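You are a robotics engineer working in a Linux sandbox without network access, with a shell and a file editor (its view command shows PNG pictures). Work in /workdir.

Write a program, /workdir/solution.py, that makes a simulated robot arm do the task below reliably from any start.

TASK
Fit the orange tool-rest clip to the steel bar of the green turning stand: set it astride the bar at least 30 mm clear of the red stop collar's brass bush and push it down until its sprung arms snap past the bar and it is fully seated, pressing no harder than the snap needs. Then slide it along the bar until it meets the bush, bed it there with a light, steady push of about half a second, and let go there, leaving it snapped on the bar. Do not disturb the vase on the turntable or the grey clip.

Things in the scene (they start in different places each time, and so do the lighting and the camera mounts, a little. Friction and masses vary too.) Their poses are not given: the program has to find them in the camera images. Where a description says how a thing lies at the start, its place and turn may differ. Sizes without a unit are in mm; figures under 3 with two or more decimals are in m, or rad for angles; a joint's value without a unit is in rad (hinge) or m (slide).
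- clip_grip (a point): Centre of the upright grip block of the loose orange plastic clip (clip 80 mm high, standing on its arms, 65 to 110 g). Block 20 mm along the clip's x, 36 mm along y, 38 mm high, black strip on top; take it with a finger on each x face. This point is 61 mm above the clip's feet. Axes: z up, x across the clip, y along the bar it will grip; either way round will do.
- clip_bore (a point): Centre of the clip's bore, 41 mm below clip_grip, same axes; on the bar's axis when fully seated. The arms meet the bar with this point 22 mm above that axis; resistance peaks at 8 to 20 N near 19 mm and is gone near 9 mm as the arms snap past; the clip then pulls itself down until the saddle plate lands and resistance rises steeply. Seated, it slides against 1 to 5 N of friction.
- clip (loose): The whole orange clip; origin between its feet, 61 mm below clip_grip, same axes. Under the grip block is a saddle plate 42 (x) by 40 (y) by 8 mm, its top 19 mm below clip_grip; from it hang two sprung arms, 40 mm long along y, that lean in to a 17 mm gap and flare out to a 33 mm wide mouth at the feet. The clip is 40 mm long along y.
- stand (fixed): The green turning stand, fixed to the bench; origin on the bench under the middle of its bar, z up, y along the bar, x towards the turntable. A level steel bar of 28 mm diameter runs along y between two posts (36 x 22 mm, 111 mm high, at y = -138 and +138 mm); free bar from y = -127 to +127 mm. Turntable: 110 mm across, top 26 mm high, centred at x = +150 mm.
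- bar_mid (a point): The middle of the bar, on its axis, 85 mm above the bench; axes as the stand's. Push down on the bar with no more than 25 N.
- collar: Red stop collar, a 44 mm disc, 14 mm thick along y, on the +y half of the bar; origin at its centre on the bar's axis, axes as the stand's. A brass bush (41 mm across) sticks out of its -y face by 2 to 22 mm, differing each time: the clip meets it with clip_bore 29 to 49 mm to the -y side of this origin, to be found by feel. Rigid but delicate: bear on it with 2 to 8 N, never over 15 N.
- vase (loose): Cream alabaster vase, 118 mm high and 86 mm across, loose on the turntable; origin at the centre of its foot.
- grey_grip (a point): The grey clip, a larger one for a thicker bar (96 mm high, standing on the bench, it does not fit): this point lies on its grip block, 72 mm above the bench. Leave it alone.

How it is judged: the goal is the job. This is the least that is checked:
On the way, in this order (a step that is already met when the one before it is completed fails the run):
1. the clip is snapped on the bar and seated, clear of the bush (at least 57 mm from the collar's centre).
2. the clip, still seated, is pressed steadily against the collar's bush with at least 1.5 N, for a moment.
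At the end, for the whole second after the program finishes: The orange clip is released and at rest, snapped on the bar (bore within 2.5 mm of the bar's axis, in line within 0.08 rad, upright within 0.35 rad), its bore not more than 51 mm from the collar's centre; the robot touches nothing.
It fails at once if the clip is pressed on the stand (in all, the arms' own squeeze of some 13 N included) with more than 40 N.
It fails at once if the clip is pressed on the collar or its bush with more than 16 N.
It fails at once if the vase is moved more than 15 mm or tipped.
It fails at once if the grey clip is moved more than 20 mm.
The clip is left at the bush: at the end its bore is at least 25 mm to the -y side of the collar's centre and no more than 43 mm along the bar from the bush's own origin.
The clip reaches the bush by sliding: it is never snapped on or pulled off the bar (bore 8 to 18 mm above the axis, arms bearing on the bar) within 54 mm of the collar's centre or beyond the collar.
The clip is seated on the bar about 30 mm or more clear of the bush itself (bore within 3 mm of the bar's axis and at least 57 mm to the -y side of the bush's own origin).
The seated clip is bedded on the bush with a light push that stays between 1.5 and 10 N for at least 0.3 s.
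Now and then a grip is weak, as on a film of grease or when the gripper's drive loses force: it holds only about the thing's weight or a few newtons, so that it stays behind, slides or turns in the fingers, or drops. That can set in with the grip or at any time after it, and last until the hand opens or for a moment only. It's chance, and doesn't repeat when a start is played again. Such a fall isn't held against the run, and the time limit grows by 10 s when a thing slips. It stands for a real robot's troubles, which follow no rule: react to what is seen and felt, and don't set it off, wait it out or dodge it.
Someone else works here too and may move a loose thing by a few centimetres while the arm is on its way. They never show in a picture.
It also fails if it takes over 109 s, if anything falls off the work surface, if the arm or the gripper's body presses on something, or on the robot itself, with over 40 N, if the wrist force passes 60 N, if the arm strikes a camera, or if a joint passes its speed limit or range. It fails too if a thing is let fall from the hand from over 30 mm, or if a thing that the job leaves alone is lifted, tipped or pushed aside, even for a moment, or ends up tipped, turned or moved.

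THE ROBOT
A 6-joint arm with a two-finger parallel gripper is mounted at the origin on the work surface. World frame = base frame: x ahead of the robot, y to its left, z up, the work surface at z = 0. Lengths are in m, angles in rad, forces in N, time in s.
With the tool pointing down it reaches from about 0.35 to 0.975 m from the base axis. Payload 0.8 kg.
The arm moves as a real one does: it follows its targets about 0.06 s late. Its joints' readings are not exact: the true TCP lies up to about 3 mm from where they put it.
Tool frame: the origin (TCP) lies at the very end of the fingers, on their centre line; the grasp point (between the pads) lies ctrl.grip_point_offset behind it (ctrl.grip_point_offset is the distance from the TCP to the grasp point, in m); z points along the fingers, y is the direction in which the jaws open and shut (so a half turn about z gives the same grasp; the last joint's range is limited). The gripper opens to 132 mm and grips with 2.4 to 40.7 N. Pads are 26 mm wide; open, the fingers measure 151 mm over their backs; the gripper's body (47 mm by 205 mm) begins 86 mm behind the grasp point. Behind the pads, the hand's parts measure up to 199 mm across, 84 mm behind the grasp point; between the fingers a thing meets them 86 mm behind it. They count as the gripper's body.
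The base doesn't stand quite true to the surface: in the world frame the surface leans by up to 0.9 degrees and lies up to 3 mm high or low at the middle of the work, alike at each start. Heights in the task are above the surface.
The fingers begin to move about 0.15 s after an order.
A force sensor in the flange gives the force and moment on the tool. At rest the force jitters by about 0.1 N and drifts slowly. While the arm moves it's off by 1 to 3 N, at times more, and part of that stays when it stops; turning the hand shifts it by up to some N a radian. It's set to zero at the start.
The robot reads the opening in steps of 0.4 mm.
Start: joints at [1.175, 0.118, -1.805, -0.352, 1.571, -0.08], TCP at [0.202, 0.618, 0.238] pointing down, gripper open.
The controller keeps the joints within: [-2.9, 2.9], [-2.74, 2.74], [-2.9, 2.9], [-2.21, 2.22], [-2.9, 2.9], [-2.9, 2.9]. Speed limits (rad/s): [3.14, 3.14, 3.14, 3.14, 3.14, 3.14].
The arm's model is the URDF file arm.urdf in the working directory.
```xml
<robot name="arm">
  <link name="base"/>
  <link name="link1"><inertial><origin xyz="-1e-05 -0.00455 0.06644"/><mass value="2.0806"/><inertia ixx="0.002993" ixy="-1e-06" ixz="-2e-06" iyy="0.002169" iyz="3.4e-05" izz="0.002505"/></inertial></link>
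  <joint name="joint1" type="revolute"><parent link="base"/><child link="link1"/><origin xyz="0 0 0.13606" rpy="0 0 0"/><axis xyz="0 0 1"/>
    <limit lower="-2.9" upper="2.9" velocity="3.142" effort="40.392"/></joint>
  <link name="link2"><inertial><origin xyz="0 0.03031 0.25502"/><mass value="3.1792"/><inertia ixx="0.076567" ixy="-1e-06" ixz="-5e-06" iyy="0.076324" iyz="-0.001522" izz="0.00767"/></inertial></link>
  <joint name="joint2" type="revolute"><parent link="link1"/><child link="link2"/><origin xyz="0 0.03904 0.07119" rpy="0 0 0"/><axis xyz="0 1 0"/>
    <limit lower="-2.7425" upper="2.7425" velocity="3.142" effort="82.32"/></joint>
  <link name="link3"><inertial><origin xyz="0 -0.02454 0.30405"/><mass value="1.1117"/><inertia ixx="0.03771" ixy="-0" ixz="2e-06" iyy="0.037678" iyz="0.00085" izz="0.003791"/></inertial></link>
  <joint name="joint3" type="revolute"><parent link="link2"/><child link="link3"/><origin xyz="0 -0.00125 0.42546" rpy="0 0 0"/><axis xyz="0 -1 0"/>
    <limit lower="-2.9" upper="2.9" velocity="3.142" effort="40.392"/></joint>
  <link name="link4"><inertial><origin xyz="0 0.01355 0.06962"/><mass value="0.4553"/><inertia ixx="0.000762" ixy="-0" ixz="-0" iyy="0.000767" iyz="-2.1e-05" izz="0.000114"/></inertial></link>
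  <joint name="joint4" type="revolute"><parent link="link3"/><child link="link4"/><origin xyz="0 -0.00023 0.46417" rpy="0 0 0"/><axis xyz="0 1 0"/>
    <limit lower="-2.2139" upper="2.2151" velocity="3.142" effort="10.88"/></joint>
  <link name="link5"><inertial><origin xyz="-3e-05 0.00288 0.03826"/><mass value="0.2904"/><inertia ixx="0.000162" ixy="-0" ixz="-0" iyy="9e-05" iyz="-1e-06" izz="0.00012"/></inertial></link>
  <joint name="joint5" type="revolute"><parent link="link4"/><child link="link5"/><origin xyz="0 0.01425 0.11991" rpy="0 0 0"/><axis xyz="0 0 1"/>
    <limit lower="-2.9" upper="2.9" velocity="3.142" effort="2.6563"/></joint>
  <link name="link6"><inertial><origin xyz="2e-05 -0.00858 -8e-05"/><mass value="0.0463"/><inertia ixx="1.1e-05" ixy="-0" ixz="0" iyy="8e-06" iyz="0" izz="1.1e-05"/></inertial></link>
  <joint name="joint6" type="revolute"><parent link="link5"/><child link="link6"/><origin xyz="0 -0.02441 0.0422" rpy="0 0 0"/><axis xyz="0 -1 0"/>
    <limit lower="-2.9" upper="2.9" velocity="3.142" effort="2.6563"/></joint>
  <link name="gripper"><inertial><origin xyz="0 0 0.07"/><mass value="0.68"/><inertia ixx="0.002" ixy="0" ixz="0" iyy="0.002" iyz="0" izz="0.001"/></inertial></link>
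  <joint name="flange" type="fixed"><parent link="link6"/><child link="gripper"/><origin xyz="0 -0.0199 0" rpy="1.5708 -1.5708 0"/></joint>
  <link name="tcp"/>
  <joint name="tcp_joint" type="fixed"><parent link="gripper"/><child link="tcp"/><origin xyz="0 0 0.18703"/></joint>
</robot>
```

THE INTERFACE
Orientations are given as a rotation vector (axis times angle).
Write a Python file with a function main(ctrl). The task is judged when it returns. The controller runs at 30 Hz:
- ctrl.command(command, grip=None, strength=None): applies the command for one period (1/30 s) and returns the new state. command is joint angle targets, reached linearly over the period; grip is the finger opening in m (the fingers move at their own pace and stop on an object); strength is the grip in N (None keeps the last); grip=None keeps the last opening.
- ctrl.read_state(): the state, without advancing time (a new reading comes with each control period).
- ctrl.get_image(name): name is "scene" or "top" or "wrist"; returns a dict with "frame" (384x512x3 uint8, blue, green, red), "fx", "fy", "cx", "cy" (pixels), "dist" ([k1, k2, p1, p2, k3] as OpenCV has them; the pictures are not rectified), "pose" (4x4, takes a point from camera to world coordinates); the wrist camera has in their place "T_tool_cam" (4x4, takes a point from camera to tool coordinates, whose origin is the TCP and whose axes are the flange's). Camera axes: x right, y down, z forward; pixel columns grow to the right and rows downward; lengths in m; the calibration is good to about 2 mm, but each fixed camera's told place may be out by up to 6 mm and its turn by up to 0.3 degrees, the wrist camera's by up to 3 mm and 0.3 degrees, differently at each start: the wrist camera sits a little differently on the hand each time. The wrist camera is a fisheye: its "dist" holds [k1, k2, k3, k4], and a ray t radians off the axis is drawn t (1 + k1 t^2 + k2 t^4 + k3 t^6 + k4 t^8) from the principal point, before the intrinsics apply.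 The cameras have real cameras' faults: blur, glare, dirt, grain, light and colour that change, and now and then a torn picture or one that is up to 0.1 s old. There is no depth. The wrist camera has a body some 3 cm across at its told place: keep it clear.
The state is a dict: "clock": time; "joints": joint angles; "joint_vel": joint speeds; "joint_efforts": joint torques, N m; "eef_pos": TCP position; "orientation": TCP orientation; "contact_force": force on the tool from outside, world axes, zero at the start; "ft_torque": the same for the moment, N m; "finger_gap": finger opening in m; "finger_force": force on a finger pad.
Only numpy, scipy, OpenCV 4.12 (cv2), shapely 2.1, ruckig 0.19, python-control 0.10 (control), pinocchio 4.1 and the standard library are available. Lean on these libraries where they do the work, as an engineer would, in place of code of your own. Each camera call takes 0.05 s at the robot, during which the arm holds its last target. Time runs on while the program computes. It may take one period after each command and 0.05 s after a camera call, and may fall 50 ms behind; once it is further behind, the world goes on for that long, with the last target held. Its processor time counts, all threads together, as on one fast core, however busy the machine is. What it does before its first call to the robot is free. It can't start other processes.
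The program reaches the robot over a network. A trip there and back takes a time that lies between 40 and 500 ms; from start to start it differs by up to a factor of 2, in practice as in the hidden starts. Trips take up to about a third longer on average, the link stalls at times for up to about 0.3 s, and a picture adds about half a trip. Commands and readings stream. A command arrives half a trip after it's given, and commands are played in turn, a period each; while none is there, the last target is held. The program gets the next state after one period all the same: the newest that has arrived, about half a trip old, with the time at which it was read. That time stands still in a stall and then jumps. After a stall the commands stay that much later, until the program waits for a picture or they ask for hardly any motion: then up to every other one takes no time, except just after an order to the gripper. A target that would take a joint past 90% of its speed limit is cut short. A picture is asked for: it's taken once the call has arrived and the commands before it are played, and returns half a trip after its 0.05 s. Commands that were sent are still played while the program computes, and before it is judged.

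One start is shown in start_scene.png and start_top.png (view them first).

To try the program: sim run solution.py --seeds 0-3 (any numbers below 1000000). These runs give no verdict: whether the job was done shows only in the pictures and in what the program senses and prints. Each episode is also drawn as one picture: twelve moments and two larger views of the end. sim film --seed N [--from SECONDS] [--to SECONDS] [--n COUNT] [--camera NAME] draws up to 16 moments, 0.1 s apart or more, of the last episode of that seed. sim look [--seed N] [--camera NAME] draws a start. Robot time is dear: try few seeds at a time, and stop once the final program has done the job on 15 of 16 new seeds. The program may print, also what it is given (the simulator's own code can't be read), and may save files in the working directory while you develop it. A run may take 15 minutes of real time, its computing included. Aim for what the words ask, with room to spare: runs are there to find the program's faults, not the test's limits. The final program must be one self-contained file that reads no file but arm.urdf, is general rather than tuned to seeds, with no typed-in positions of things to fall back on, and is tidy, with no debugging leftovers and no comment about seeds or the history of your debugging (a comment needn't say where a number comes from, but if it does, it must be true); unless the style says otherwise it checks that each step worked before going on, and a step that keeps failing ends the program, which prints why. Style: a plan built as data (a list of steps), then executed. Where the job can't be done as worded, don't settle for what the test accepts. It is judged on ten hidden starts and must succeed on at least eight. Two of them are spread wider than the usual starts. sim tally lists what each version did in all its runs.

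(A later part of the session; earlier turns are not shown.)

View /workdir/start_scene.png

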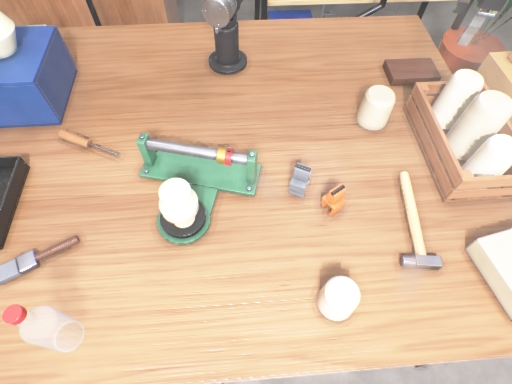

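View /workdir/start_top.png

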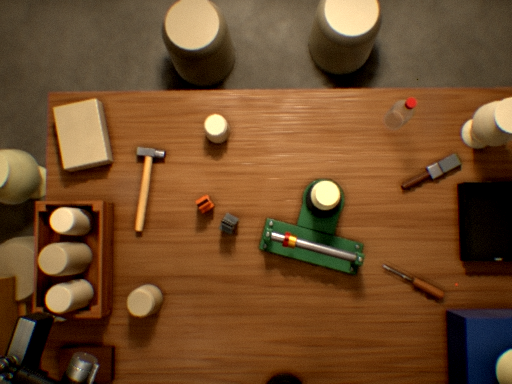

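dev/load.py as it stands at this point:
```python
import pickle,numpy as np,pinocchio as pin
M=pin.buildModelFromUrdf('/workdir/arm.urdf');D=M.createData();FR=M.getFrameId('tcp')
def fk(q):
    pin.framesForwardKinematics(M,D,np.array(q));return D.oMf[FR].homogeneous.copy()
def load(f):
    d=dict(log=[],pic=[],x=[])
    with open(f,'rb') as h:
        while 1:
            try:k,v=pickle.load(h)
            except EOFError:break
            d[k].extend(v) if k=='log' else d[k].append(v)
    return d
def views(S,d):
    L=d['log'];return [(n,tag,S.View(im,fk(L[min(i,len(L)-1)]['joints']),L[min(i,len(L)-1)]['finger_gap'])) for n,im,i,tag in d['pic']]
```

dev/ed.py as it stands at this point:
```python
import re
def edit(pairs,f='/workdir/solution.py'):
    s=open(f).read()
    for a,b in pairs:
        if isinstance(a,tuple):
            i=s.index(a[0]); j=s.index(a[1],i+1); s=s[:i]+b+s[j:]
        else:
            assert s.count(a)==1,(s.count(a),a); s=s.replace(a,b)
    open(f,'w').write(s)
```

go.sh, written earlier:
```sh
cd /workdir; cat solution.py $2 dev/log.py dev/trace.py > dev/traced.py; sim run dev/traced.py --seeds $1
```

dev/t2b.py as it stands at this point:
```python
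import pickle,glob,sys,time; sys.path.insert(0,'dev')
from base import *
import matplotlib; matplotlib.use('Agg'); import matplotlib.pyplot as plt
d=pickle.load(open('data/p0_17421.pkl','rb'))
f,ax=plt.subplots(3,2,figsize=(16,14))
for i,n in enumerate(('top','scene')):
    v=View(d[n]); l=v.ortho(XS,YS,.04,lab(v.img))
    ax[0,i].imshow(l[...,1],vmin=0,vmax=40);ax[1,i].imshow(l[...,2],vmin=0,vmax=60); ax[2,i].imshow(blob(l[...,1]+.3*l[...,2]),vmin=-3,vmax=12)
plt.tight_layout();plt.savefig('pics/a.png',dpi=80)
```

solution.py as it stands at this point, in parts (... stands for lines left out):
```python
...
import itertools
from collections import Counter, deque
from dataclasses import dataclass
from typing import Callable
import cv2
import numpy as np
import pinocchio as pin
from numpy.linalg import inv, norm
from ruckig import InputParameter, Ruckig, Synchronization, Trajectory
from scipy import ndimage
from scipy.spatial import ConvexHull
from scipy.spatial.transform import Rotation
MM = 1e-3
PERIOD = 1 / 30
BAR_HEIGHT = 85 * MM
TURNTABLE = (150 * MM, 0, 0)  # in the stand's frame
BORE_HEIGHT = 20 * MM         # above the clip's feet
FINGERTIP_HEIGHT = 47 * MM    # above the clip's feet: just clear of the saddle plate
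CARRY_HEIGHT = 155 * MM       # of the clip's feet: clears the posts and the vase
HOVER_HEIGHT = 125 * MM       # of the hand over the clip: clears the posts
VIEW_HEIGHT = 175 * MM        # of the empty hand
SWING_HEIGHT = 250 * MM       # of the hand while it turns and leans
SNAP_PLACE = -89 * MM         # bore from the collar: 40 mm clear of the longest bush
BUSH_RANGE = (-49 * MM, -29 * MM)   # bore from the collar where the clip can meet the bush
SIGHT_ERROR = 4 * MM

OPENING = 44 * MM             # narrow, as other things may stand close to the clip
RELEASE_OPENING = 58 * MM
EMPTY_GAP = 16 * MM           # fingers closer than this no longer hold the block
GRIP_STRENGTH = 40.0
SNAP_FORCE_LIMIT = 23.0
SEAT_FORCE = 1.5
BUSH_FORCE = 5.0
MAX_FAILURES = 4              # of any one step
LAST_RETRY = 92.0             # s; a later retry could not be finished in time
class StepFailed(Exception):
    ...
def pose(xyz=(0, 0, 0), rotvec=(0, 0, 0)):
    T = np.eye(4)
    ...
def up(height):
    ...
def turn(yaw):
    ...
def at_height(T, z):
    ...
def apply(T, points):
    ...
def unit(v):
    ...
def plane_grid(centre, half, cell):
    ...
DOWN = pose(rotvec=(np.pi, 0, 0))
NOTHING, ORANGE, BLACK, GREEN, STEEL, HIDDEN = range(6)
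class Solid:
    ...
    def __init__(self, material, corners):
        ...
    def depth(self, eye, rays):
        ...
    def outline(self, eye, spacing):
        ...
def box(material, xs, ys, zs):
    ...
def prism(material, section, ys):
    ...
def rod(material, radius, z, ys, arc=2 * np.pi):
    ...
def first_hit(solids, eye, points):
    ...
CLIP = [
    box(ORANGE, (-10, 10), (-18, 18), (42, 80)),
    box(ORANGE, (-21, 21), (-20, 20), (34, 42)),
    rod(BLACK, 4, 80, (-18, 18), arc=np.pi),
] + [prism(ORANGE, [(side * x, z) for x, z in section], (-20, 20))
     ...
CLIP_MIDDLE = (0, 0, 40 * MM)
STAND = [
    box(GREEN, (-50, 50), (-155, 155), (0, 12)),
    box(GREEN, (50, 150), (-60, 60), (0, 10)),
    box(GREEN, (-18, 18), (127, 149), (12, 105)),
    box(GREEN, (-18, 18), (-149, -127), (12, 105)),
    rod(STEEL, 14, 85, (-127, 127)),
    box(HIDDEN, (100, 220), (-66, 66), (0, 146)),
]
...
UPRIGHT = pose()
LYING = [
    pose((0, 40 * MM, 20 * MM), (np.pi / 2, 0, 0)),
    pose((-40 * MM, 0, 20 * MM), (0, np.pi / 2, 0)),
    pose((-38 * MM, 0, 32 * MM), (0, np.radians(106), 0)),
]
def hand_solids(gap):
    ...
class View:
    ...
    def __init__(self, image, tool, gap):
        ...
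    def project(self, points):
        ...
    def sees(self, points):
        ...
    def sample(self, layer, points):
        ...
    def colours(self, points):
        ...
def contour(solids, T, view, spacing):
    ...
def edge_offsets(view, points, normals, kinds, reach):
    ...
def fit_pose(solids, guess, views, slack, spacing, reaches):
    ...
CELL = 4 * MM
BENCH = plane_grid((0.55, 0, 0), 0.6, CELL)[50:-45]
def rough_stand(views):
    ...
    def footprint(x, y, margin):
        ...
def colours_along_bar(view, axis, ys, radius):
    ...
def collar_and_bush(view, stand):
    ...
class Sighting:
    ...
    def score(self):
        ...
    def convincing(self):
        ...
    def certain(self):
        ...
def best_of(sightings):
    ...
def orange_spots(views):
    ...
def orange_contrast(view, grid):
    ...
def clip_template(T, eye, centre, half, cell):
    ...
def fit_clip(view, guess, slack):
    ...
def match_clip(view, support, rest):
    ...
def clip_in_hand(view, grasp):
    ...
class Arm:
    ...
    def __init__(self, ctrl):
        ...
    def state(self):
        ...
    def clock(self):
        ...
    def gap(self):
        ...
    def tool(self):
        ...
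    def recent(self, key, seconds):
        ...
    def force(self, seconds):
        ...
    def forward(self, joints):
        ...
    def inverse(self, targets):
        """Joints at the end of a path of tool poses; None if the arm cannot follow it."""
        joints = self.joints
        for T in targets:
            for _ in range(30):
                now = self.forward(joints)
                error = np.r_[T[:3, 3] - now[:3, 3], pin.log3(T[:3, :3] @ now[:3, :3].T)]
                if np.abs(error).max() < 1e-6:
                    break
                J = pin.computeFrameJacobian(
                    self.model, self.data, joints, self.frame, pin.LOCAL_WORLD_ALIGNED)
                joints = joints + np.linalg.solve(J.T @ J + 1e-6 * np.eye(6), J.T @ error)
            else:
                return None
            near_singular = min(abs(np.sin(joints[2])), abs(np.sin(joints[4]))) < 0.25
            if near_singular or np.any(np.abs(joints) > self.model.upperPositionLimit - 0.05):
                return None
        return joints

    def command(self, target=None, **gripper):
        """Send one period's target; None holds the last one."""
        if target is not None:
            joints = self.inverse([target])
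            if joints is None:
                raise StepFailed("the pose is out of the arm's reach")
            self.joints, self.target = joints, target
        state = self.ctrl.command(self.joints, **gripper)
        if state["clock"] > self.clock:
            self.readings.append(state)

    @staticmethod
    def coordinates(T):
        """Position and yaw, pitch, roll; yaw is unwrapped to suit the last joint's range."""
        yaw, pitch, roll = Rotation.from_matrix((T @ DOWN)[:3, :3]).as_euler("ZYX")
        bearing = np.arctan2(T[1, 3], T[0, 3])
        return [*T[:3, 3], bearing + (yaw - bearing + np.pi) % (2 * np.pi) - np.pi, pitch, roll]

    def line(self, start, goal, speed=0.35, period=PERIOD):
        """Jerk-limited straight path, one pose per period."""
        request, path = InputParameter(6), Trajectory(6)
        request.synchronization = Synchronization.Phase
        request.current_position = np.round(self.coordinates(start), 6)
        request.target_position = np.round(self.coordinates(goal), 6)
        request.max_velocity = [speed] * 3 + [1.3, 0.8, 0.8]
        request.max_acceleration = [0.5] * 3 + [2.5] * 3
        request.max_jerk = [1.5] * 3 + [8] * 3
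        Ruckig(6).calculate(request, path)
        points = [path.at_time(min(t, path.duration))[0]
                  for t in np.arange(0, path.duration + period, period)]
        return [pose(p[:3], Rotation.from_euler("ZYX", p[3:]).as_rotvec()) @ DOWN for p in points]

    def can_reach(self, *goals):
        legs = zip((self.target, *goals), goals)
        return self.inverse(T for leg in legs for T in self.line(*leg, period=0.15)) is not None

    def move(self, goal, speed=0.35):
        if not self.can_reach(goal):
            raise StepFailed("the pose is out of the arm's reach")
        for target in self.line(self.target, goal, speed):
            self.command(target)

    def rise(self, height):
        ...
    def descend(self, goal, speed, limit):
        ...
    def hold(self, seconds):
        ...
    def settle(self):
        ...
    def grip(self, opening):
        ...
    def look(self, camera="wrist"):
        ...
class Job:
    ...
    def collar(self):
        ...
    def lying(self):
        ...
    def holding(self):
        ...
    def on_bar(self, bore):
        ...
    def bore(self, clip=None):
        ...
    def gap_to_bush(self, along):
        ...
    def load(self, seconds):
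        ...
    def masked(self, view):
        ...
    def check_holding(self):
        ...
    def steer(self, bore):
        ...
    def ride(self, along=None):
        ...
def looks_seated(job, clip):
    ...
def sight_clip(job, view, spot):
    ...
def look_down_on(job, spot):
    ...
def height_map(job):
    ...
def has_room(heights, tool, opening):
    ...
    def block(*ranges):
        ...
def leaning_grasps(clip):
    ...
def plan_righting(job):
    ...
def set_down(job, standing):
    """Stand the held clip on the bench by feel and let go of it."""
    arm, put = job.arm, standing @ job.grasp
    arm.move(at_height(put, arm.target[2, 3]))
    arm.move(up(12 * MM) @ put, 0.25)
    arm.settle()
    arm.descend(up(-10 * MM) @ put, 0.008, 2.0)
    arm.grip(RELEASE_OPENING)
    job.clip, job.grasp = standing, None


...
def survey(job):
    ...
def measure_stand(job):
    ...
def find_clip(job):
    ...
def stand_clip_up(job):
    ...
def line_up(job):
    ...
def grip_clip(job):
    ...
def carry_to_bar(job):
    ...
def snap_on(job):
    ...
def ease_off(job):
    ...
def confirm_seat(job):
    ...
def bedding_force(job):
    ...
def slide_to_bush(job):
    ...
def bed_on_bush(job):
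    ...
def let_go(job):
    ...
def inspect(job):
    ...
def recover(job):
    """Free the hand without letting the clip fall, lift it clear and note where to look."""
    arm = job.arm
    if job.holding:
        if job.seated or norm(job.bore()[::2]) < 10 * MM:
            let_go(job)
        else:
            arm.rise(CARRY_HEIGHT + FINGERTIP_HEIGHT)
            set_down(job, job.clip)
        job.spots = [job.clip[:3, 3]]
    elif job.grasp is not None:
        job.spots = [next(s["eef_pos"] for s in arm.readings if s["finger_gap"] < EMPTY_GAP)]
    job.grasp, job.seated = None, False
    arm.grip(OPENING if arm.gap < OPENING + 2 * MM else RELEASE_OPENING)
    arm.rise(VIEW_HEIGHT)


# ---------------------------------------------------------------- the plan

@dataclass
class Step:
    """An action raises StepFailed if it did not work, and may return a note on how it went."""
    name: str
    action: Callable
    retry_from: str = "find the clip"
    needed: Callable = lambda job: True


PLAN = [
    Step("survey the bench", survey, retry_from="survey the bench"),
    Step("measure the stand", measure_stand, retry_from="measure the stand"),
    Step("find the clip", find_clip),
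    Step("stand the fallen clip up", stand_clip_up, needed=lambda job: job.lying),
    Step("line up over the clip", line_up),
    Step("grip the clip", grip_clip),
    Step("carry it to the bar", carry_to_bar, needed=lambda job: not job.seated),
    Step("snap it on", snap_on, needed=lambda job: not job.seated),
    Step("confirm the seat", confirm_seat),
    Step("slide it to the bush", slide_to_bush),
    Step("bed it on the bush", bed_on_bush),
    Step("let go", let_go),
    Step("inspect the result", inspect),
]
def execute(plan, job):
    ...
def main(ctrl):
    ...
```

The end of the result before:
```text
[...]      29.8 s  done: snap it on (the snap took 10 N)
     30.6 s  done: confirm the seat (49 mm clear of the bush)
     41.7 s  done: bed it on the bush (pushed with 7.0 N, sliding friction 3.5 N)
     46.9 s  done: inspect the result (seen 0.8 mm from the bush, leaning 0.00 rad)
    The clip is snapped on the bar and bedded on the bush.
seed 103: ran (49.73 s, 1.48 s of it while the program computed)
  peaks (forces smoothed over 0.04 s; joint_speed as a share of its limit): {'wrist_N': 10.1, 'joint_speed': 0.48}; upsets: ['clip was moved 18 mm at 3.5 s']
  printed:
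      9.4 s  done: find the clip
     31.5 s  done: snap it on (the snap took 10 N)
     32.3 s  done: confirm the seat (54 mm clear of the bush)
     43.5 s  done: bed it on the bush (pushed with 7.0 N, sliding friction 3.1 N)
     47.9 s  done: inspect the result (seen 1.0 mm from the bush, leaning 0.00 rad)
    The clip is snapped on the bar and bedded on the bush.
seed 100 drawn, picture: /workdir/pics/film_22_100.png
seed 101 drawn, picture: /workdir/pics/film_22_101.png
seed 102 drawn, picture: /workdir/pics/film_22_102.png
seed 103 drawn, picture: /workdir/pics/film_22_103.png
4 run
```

```bash
cd /workdir; sim run solution.py --seeds 104-109 | grep -v -E "done: (survey|measure|line up|grip the|carry|slide|let go)"
```

```text
seed 104: ran (46.16 s, 1.43 s of it while the program computed)
  peaks (forces smoothed over 0.04 s; joint_speed as a share of its limit): {'wrist_N': 7.86, 'joint_speed': 0.69}
  printed:
      9.4 s  done: find the clip
     30.6 s  done: snap it on (the snap took 7 N)
     31.4 s  done: confirm the seat (45 mm clear of the bush)
     40.4 s  done: bed it on the bush (pushed with 6.7 N, sliding friction 2.4 N)
     44.4 s  done: inspect the result (seen 1.5 mm from the bush, leaning 0.01 rad)
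    The clip is snapped on the bar and bedded on the bush.
seed 105: ran (56.42 s, 1.39 s of it while the program computed)
  peaks (forces smoothed over 0.04 s; joint_speed as a share of its limit): {'wrist_N': 8.65, 'joint_speed': 0.39}; upsets: ['clip was moved 29 mm at 8.8 s']
  printed:
     10.6 s  done: find the clip
     35.8 s  done: snap it on (the snap took 8 N)
     36.6 s  done: confirm the seat (57 mm clear of the bush)
     48.6 s  done: bed it on the bush (pushed with 6.8 N, sliding friction 3.2 N)
     54.5 s  done: inspect the result (seen 0.8 mm from the bush, leaning 0.01 rad)
    The clip is snapped on the bar and bedded on the bush.
seed 106: ran (45.93 s, 1.62 s of it while the program computed)
  peaks (forces smoothed over 0.04 s; joint_speed as a share of its limit): {'wrist_N': 9.34, 'joint_speed': 0.81}
  printed:
      9.0 s  done: find the clip
     30.8 s  done: snap it on (the snap took 10 N)
     31.7 s  done: confirm the seat (44 mm clear of the bush)
     38.7 s  done: bed it on the bush (pushed with 6.5 N, sliding friction 2.5 N)
     44.2 s  done: inspect the result (seen 1.4 mm from the bush, leaning 0.01 rad)
    The clip is snapped on the bar and bedded on the bush.
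seed 107: ran (52.38 s, 1.43 s of it while the program computed)
  peaks (forces smoothed over 0.04 s; joint_speed as a share of its limit): {'wrist_N': 9.14, 'joint_speed': 0.74}
  printed:
      9.7 s  done: find the clip
     32.0 s  done: snap it on (the snap took 9 N)
     32.8 s  done: confirm the seat (62 mm clear of the bush)
     45.2 s  done: bed it on the bush (pushed with 7.1 N, sliding friction 2.6 N)
     50.6 s  done: inspect the result (seen 1.3 mm from the bush, leaning 0.00 rad)
    The clip is snapped on the bar and bedded on the bush.
seed 108: ran (48.8 s, 1.46 s of it while the program computed)
  peaks (forces smoothed over 0.04 s; joint_speed as a share of its limit): {'wrist_N': 9.07, 'joint_speed': 0.35}; upsets: ['clip was moved 27 mm at 7.1 s']
  printed:
      8.6 s  done: find the clip
     29.4 s  done: snap it on (the snap took 9 N)
     30.2 s  done: confirm the seat (59 mm clear of the bush)
     42.9 s  done: bed it on the bush (pushed with 6.3 N, sliding friction 2.7 N)
     47.0 s  done: inspect the result (seen 0.9 mm from the bush, leaning 0.02 rad)
    The clip is snapped on the bar and bedded on the bush.
seed 109: ran (76.91 s, 3.04 s of it while the program computed)
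  peaks (forces smoothed over 0.04 s; joint_speed as a share of its limit): {'wrist_N': 9.93, 'joint_speed': 0.59}
  printed:
      9.3 s  done: find the clip
     29.6 s  done: snap it on (the snap took 9 N)
     30.4 s  done: confirm the seat (53 mm clear of the bush)
     42.4 s  failed: slide it to the bush: the bush was not felt: the clip slides in the fingers
     47.7 s  done: find the clip
     56.3 s  failed: grip the clip: the grip is weak
     59.8 s  done: find the clip
     67.5 s  done: confirm the seat (2 mm clear of the bush)
     70.9 s  done: bed it on the bush (pushed with 6.4 N, sliding friction 2.8 N)
     75.1 s  done: inspect the result (seen 0.7 mm from the bush, leaning 0.03 rad)
    The clip is snapped on the bar and bedded on the bush.
seed 104 drawn, picture: /workdir/pics/film_28_104.png
seed 105 drawn, picture: /workdir/pics/film_28_105.png
seed 106 drawn, picture: /workdir/pics/film_28_106.png
seed 107 drawn, picture: /workdir/pics/film_28_107.png
seed 108 drawn, picture: /workdir/pics/film_28_108.png
seed 109 drawn, picture: /workdir/pics/film_28_109.png
6 run
```

```bash
cd /workdir; sim film --seed 109 --from 30 --to 75 --n 16 --camera wrist; cat > dev/t14.py <<'E'
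import sys,glob; sys.path[:0]=['dev','.']
from load import *
import matplotlib; matplotlib.use('Agg'); import matplotlib.pyplot as plt
np.set_printoptions(precision=2,suppress=True,linewidth=200)
fig,ax=plt.subplots(4,1,figsize=(20,14));k=0
for f in sorted(glob.glob('data/r_*')):
    L=load(f)['log'];g=lambda k:np.array([l[k] for l in L]);v=abs(g('joint_vel'));c=abs(np.diff(g('qc'),axis=0))*30
    i,j=np.unravel_index(v.argmax(),v.shape);a,b=np.unravel_index(c.argmax(),c.shape)
    print(f,'read %.2f j%d %s t=%.1f'%(v.max()/3.14,j+1,L[i]['tag'],L[i]['clock']),'| cmd %.2f j%d %s'%(c.max()/3.14,b+1,L[a]['tag']))
    ii=[i for i in range(len(L)-1) if L[i]['tag']=='grip the clip' and L[i+1]['tag']=='carry it to the bar']
    if ii: print('   ',g('finger_force')[ii[0]-9:ii[0]+2])
    if f[7:13] in('634200','809342','547706','581521'): ax[k].plot(g('clock'),g('joint_vel'));ax[k].legend('123456');ax[k].set_title(f);k+=1
plt.tight_layout();plt.savefig('pics/a.png',dpi=85)
E
python3 dev/t14.py
```

View /workdir/pics/a.png

```text
picture: /workdir/pics/part_1_109.png
data/r_547706.pkl read 0.70 j4 line up over the clip t=52.6 | cmd 0.71 j4 line up over the clip
    [ 0.    0.    0.   39.96 39.99 39.99 39.99 39.99 39.99 39.99 39.99]
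data/r_556081.pkl read 0.51 j6 grasp t=29.9 | cmd 0.49 j6 grasp
data/r_581521.pkl read 0.51 j5 measure the stand t=4.4 | cmd 0.49 j6 carry it to the bar
    [ 0.    0.    0.    0.   39.92 39.92 39.92 39.92 39.92 39.92 39.92]
data/r_634200.pkl read 0.71 j5 carry it to the bar t=21.7 | cmd 0.50 j6 carry it to the bar
    [ 0.    0.   39.95 39.95 39.95 39.95 39.95 39.95 39.95 39.95 39.95]
data/r_659886.pkl read 0.54 j6 carry it to the bar t=18.9 | cmd 0.53 j6 carry it to the bar
    [ 0.    0.    0.    0.    0.    0.    0.21 39.97 39.99 39.99 39.99]
data/r_668470.pkl read 0.65 j5 carry it to the bar t=21.2 | cmd 0.57 j6 carry it to the bar
    [ 0.    0.    0.17 39.9  39.9  39.9  39.9  39.9  39.9  39.9  39.9 ]
data/r_668478.pkl read 0.42 j6 line up over the clip t=11.8 | cmd 0.41 j6 line up over the clip
    [39.99 39.99 39.99 39.99 39.99 39.99 39.99 39.99 39.99 39.99 39.99]
data/r_674174.pkl read 0.60 j5 find the clip t=8.5 | cmd 0.30 j6 measure the stand
    [ 0.    0.    0.75 39.97 39.97 39.97 39.97 39.97 39.97 39.97 39.97]
data/r_740875.pkl read 0.48 j5 rel t=52.2 | cmd 0.34 j1 
data/r_809342.pkl read 0.65 j6 carry it to the bar t=21.6 | cmd 0.58 j6 carry it to the bar
    [ 0.   39.98 39.98 39.98 39.98 39.98 39.98 39.98 39.98 39.98 39.98]
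data/r_883783.pkl read 0.43 j6 line up over the clip t=11.6 | cmd 0.42 j6 line up over the clip
    [ 0.    0.    0.    0.    0.   39.99 39.99 39.99 39.99 39.99 39.99]
data/r_942826.pkl read 0.56 j5 carry it to the bar t=20.6 | cmd 0.31 j6 measure the stand
    [ 0.    0.    0.    0.   39.89 39.89 39.89 39.89 39.89 39.89 39.89]
```

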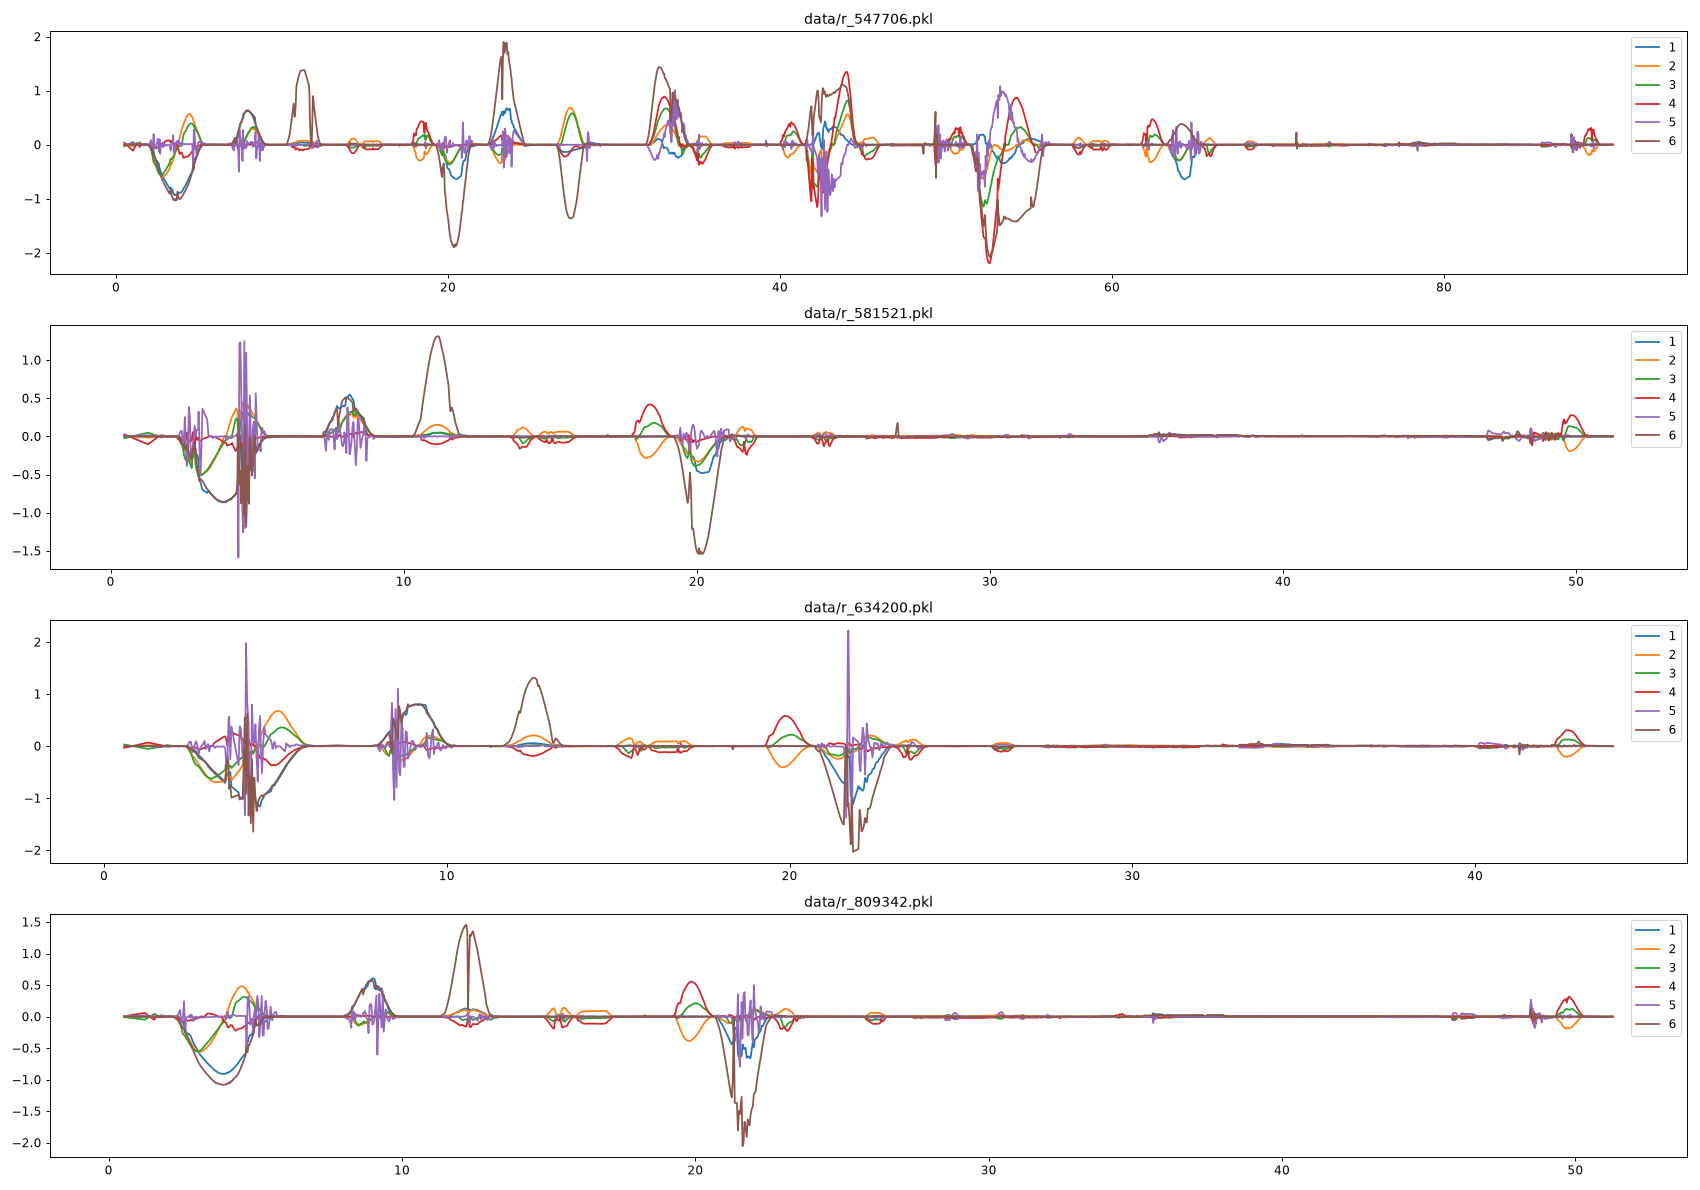

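View /workdir/pics/part_1_109.png

```bash
cd /workdir; python3 - <<'E'
import sys,glob; sys.path[:0]=['dev','.']
from load import *
np.set_printoptions(precision=1,suppress=True,linewidth=220)
for f in ('942826','668470'):
    L=load(f'data/r_{f}.pkl')['log'];g=lambda k:np.array([l[k] for l in L])
    i=[i for i,l in enumerate(L) if l['k'].get('grip',1)==0][-1]
    print(g('finger_gap')[i+8:i+36]*1e3);print(g('finger_force')[i+8:i+36])
E
```

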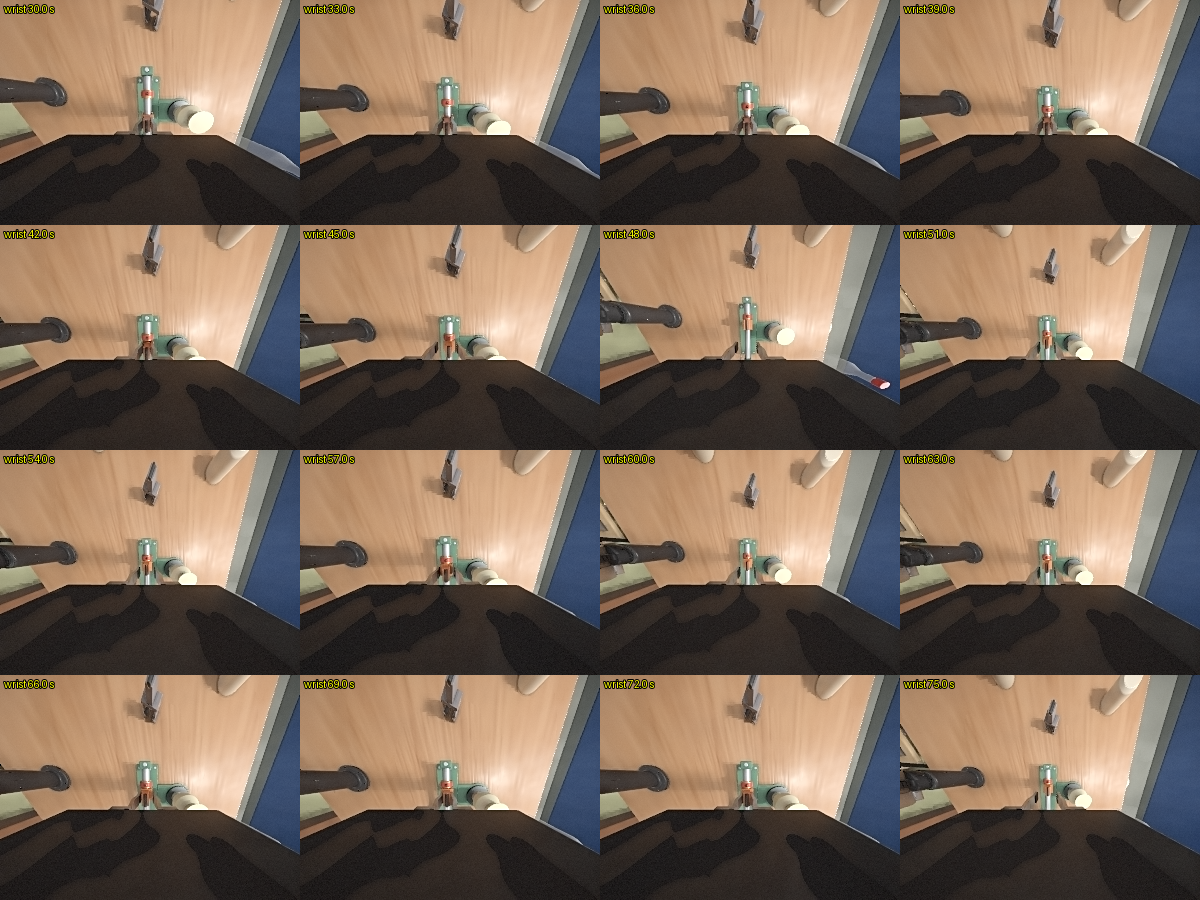

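```text
[43.9 43.9 43.9 43.9 43.9 43.9 43.9 40.8 32.7 26.6 20.  20.  20.  20.  20.  20.  20.  20.  20.  20.  20.  20.  20.  20.  20.  20.  20.  20. ]
[ 0.   0.   0.   0.   0.   0.   0.   0.   0.   0.   6.8 39.7 39.7 39.7 39.7 39.7 39.7 39.7 39.7 39.7 39.7 39.7 39.7 39.7 39.7 39.7 39.7 39.7]
[43.9 43.9 43.9 43.9 43.9 43.9 43.9 43.9 43.9 43.9 43.9 43.9 40.8 35.8 29.6 23.5 20.  20.  20.  20.  20.  20.  20.  20.  20.  20.  20.  20. ]
[ 0.   0.   0.   0.   0.   0.   0.   0.   0.   0.   0.   0.   0.   0.   0.   0.6 39.7 39.7 39.7 39.7 39.7 39.7 39.7 39.7 39.7 39.7 39.7 39.7]
```

```bash
cd /workdir; cat > dev/e10.py <<'E'
from ed import edit
edit([
("OPENING = 44 * MM ","TRAVEL_SPEED = 0.23           # m/s; a stall of the link stops the arm dead and whips the wrist\nJOINT_SPEED = 1.6             # rad/s\n\nOPENING = 44 * MM "),
('''        """Joints at the end of a path of tool poses; None if the arm cannot follow it."""
        joints = self.joints
''','''        """Joints along a path of tool poses; None if the arm cannot follow it."""
        joints, path = self.joints, []
'''),
('''                return None
        return joints
''','''                return None
            path.append(joints)
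        return np.array(path)
'''),
("self.joints, self.target = joints, target","self.joints, self.target = joints[0], target"),
("def line(self, start, goal, speed=0.35, period=PERIOD)","def line(self, start, goal, speed=TRAVEL_SPEED, period=PERIOD)"),
('''        request.max_velocity = [speed] * 3 + [1.3, 0.8, 0.8]
''','''        heading = unit(np.abs(goal[:3, 3] - start[:3, 3]) + 0.1 * MM)
        request.max_velocity = [*(speed * heading), 1.3, 0.8, 0.8]
'''),
(('    def move(self','    def rise'),'''    def move(self, goal, speed=TRAVEL_SPEED):
        """Move in a straight line, more slowly if a joint would otherwise turn too fast."""
        joints = self.inverse(self.line(self.target, goal, speed, period=0.1))
        if joints is None:
            raise StepFailed("the pose is out of the arm's reach")
        fastest = np.max(np.abs(np.diff(joints, axis=0)) / 0.1, initial=JOINT_SPEED)
        for target in self.line(self.target, goal, speed, PERIOD * JOINT_SPEED / fastest):
            self.command(target)

'''),
("arm.move(up(12 * MM) @ put, 0.25)","arm.move(up(12 * MM) @ put)"),
])
E
python3 dev/e10.py; awk 'length>100' solution.py; python3 -m pyflakes solution.py; bash dev/go.sh 12-13 dev/inj_drop.py; sim tally
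```

```text
seed 12: ran (99.13 s, 2.08 s of it while the program computed)
  peaks (forces smoothed over 0.04 s; joint_speed as a share of its limit): {'wrist_N': 9.62, 'joint_speed': 0.5}
  printed:
    LOG /workdir/data/r_750087.pkl
      1.0 s  done: survey the bench
       stand [ 448.9 -145.9   -2.8] [  0.2  -0.2 -15.2] 0.066 0.0035 [ 530.  252.  778. -408.  538.  -76.]
      7.4 s  done: measure the stand
       sight [525.  251.    1.2] [ -0.    0.  133.3] 0.93 0.83 bore [-30.5 337.  -62.5]
     11.7 s  done: find the clip
       sight [524.2 251.2  -1.1] [ -0.1  -0.  133.2] 0.93 0.88 bore [-31.3 337.  -64.9]
     14.8 s  done: line up over the clip
     18.7 s  done: grip the clip
     23.0 s  failed: carry it to the bar: the clip has slipped out of the fingers
       sight [552.  247.7  19.2] [96.3 83.1  7.8] 0.65 0.33 bore [  2.2 321.8 -64.8]
     26.8 s  failed: find the clip: the orange clip is not seen
       sight [753.4 113.2  31.2] [-172.6   73.2  -42.6] 0.98 0.85 bore [210.4 274.9 -58.8]
     34.8 s  done: find the clip
     54.8 s  done: stand the fallen clip up
       sight [670.9 121.9  -0.8] [ -0.1   0.  137. ] 0.96 0.85 bore [144.1 250.6 -64.7]
     58.7 s  done: line up over the clip
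     62.7 s  done: grip the clip
       inhand [ 0.1 -2.6 -5.9] [-0.6  0.  -0. ] 0.76 0.77
     68.7 s  done: carry it to the bar
     80.9 s  done: snap it on (the snap took 10 N)
       bore [  0.5 -88.4  -0.1] load [-2.5  0.4  2.9] fr 4.0
     81.7 s  done: confirm the seat (58 mm clear of the bush)
     93.9 s  failed: slide it to the bush: the bush was not felt: the clip slides in the fingers
    Stopped: no time is left to retry 'slide it to the bush': the bush was not felt: the clip slides in the fingers
seed 13: ran (54.69 s, 4.51 s of it while the program computed)
  peaks (forces smoothed over 0.04 s; joint_speed as a share of its limit): {'wrist_N': 4.63, 'joint_speed': 0.46}; upsets: ['clip was moved 32 mm at 4.8 s']
  printed:
    LOG /workdir/data/r_915315.pkl
      1.1 s  done: survey the bench
       stand [ 537.5 -166.5   -3.1] [  0.3  -0.4 -11.4] 0.0535 0.021 [ 586.  120.  174. -448.  334. -420.]
      7.7 s  done: measure the stand
       sight [574.   93.9   0.2] [ -0.    0.  150.8] 0.99 0.97 bore [-15.4 209.1 -62.7]
     11.6 s  done: find the clip
       sight [573.4  93.2   0.2] [ -0.    0.  150.4] 0.96 0.96 bore [-15.8 208.2 -62.8]
     14.5 s  done: line up over the clip
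     18.6 s  done: grip the clip
     22.2 s  failed: carry it to the bar: the clip has slipped out of the fingers
       sight [615.7  59.7  25.6] [ 90.6   1.3 -58.1] 0.92 0.86 bore [ 17.7 170.1 -57.7]
     26.4 s  done: find the clip
     26.4 s  failed: stand the fallen clip up: the clip has fallen where the hand has no room to stand it up
       sight [615.6  60.2  22.5] [ 94.1  -1.6 -57.7] 0.91 0.87 bore [ 17.7 170.4 -62. ]
     34.6 s  done: find the clip
     34.6 s  failed: stand the fallen clip up: the clip has fallen where the hand has no room to stand it up
       sight [613.8  61.3  19.5] [ 94.    2.4 -57.1] 0.75 0.80 bore [ 15.7 171.1 -64.9]
       sight [613.8  61.3  19.5] [ 94.    2.4 -57.1] 0.75 0.80 bore [ 15.7 171.1 -64.9]
       sight [583.5  45.5  27.3] [162.5  73.8   9. ] 0.42 0.12 bore [-11.7 151.5 -60.8]
     43.0 s  done: find the clip
     43.0 s  failed: stand the fallen clip up: the clip has fallen where the hand has no room to stand it up
       sight [614.5  60.   24.5] [ 83.9   0.1 -57.3] 0.82 0.79 bore [ 16.7 170.  -56.4]
       sight [614.5  60.   24.5] [ 83.9   0.1 -57.3] 0.82 0.79 bore [ 16.7 170.  -56.4]
       sight [575.4  36.   34.5] [-153.4   71.3   54.7] 0.49 -0.05 bore [-17.6 140.8 -53.9]
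     51.9 s  done: find the clip
     51.9 s  failed: stand the fallen clip up: the clip has fallen where the hand has no room to stand it up
    Stopped: 'stand the fallen clip up' keeps failing: the clip has fallen where the hand has no room to stand it up
seed 12 drawn, picture: /workdir/pics/film_30_12.png
seed 13 drawn, picture: /workdir/pics/film_30_13.png
2 run
versions 1-1: 2 runs
version 2, dev/probe1.py: 3 runs, on seeds 0-2; peak wrist force 59 N, highest fall 0 mm, largest shift of a thing to be left alone 0 mm
version 3, dev/probe2.py: 2 runs, on seeds 0-1; peak wrist force 11 N, highest fall 0 mm, largest shift of a thing to be left alone 0 mm
version 4, dev/traced.py: 4 runs, on seeds 2-5; peak wrist force 10 N, highest fall 0 mm, largest shift of a thing to be left alone 0 mm
version 5, dev/traced.py: 1 runs, on seeds 6; peak wrist force 10 N, highest fall 0 mm, largest shift of a thing to be left alone 0 mm
version 6, dev/traced.py: 1 runs, on seeds 7; peak wrist force 9 N, highest fall 126 mm, largest shift of a thing to be left alone 0 mm
version 7, dev/traced.py: 1 runs, on seeds 9; peak wrist force 9 N, highest fall 0 mm, largest shift of a thing to be left alone 0 mm
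version 8, dev/traced.py: 1 runs, on seeds 11; peak wrist force 13 N, highest fall 13 mm, largest shift of a thing to be left alone 0 mm
version 9, dev/traced.py: 1 runs, on seeds 21; peak wrist force 2 N, highest fall 0 mm, largest shift of a thing to be left alone 0 mm
version 10, dev/traced.py: 1 runs, on seeds 16; peak wrist force 10 N, highest fall 19 mm, largest shift of a thing to be left alone 0 mm
version 11, dev/traced.py: 1 runs, on seeds 21; peak wrist force 8 N, highest fall 0 mm, largest shift of a thing to be left alone 0 mm
version 12, solution.py: 10 runs, on seeds 100-109; peak wrist force 10 N, highest fall 0 mm, largest shift of a thing to be left alone 0 mm
version 13, dev/traced.py: 2 runs, on seeds 12-13; peak wrist force 10 N, highest fall 129 mm, largest shift of a thing to be left alone 0 mm
The program as it stands hasn't run.
```

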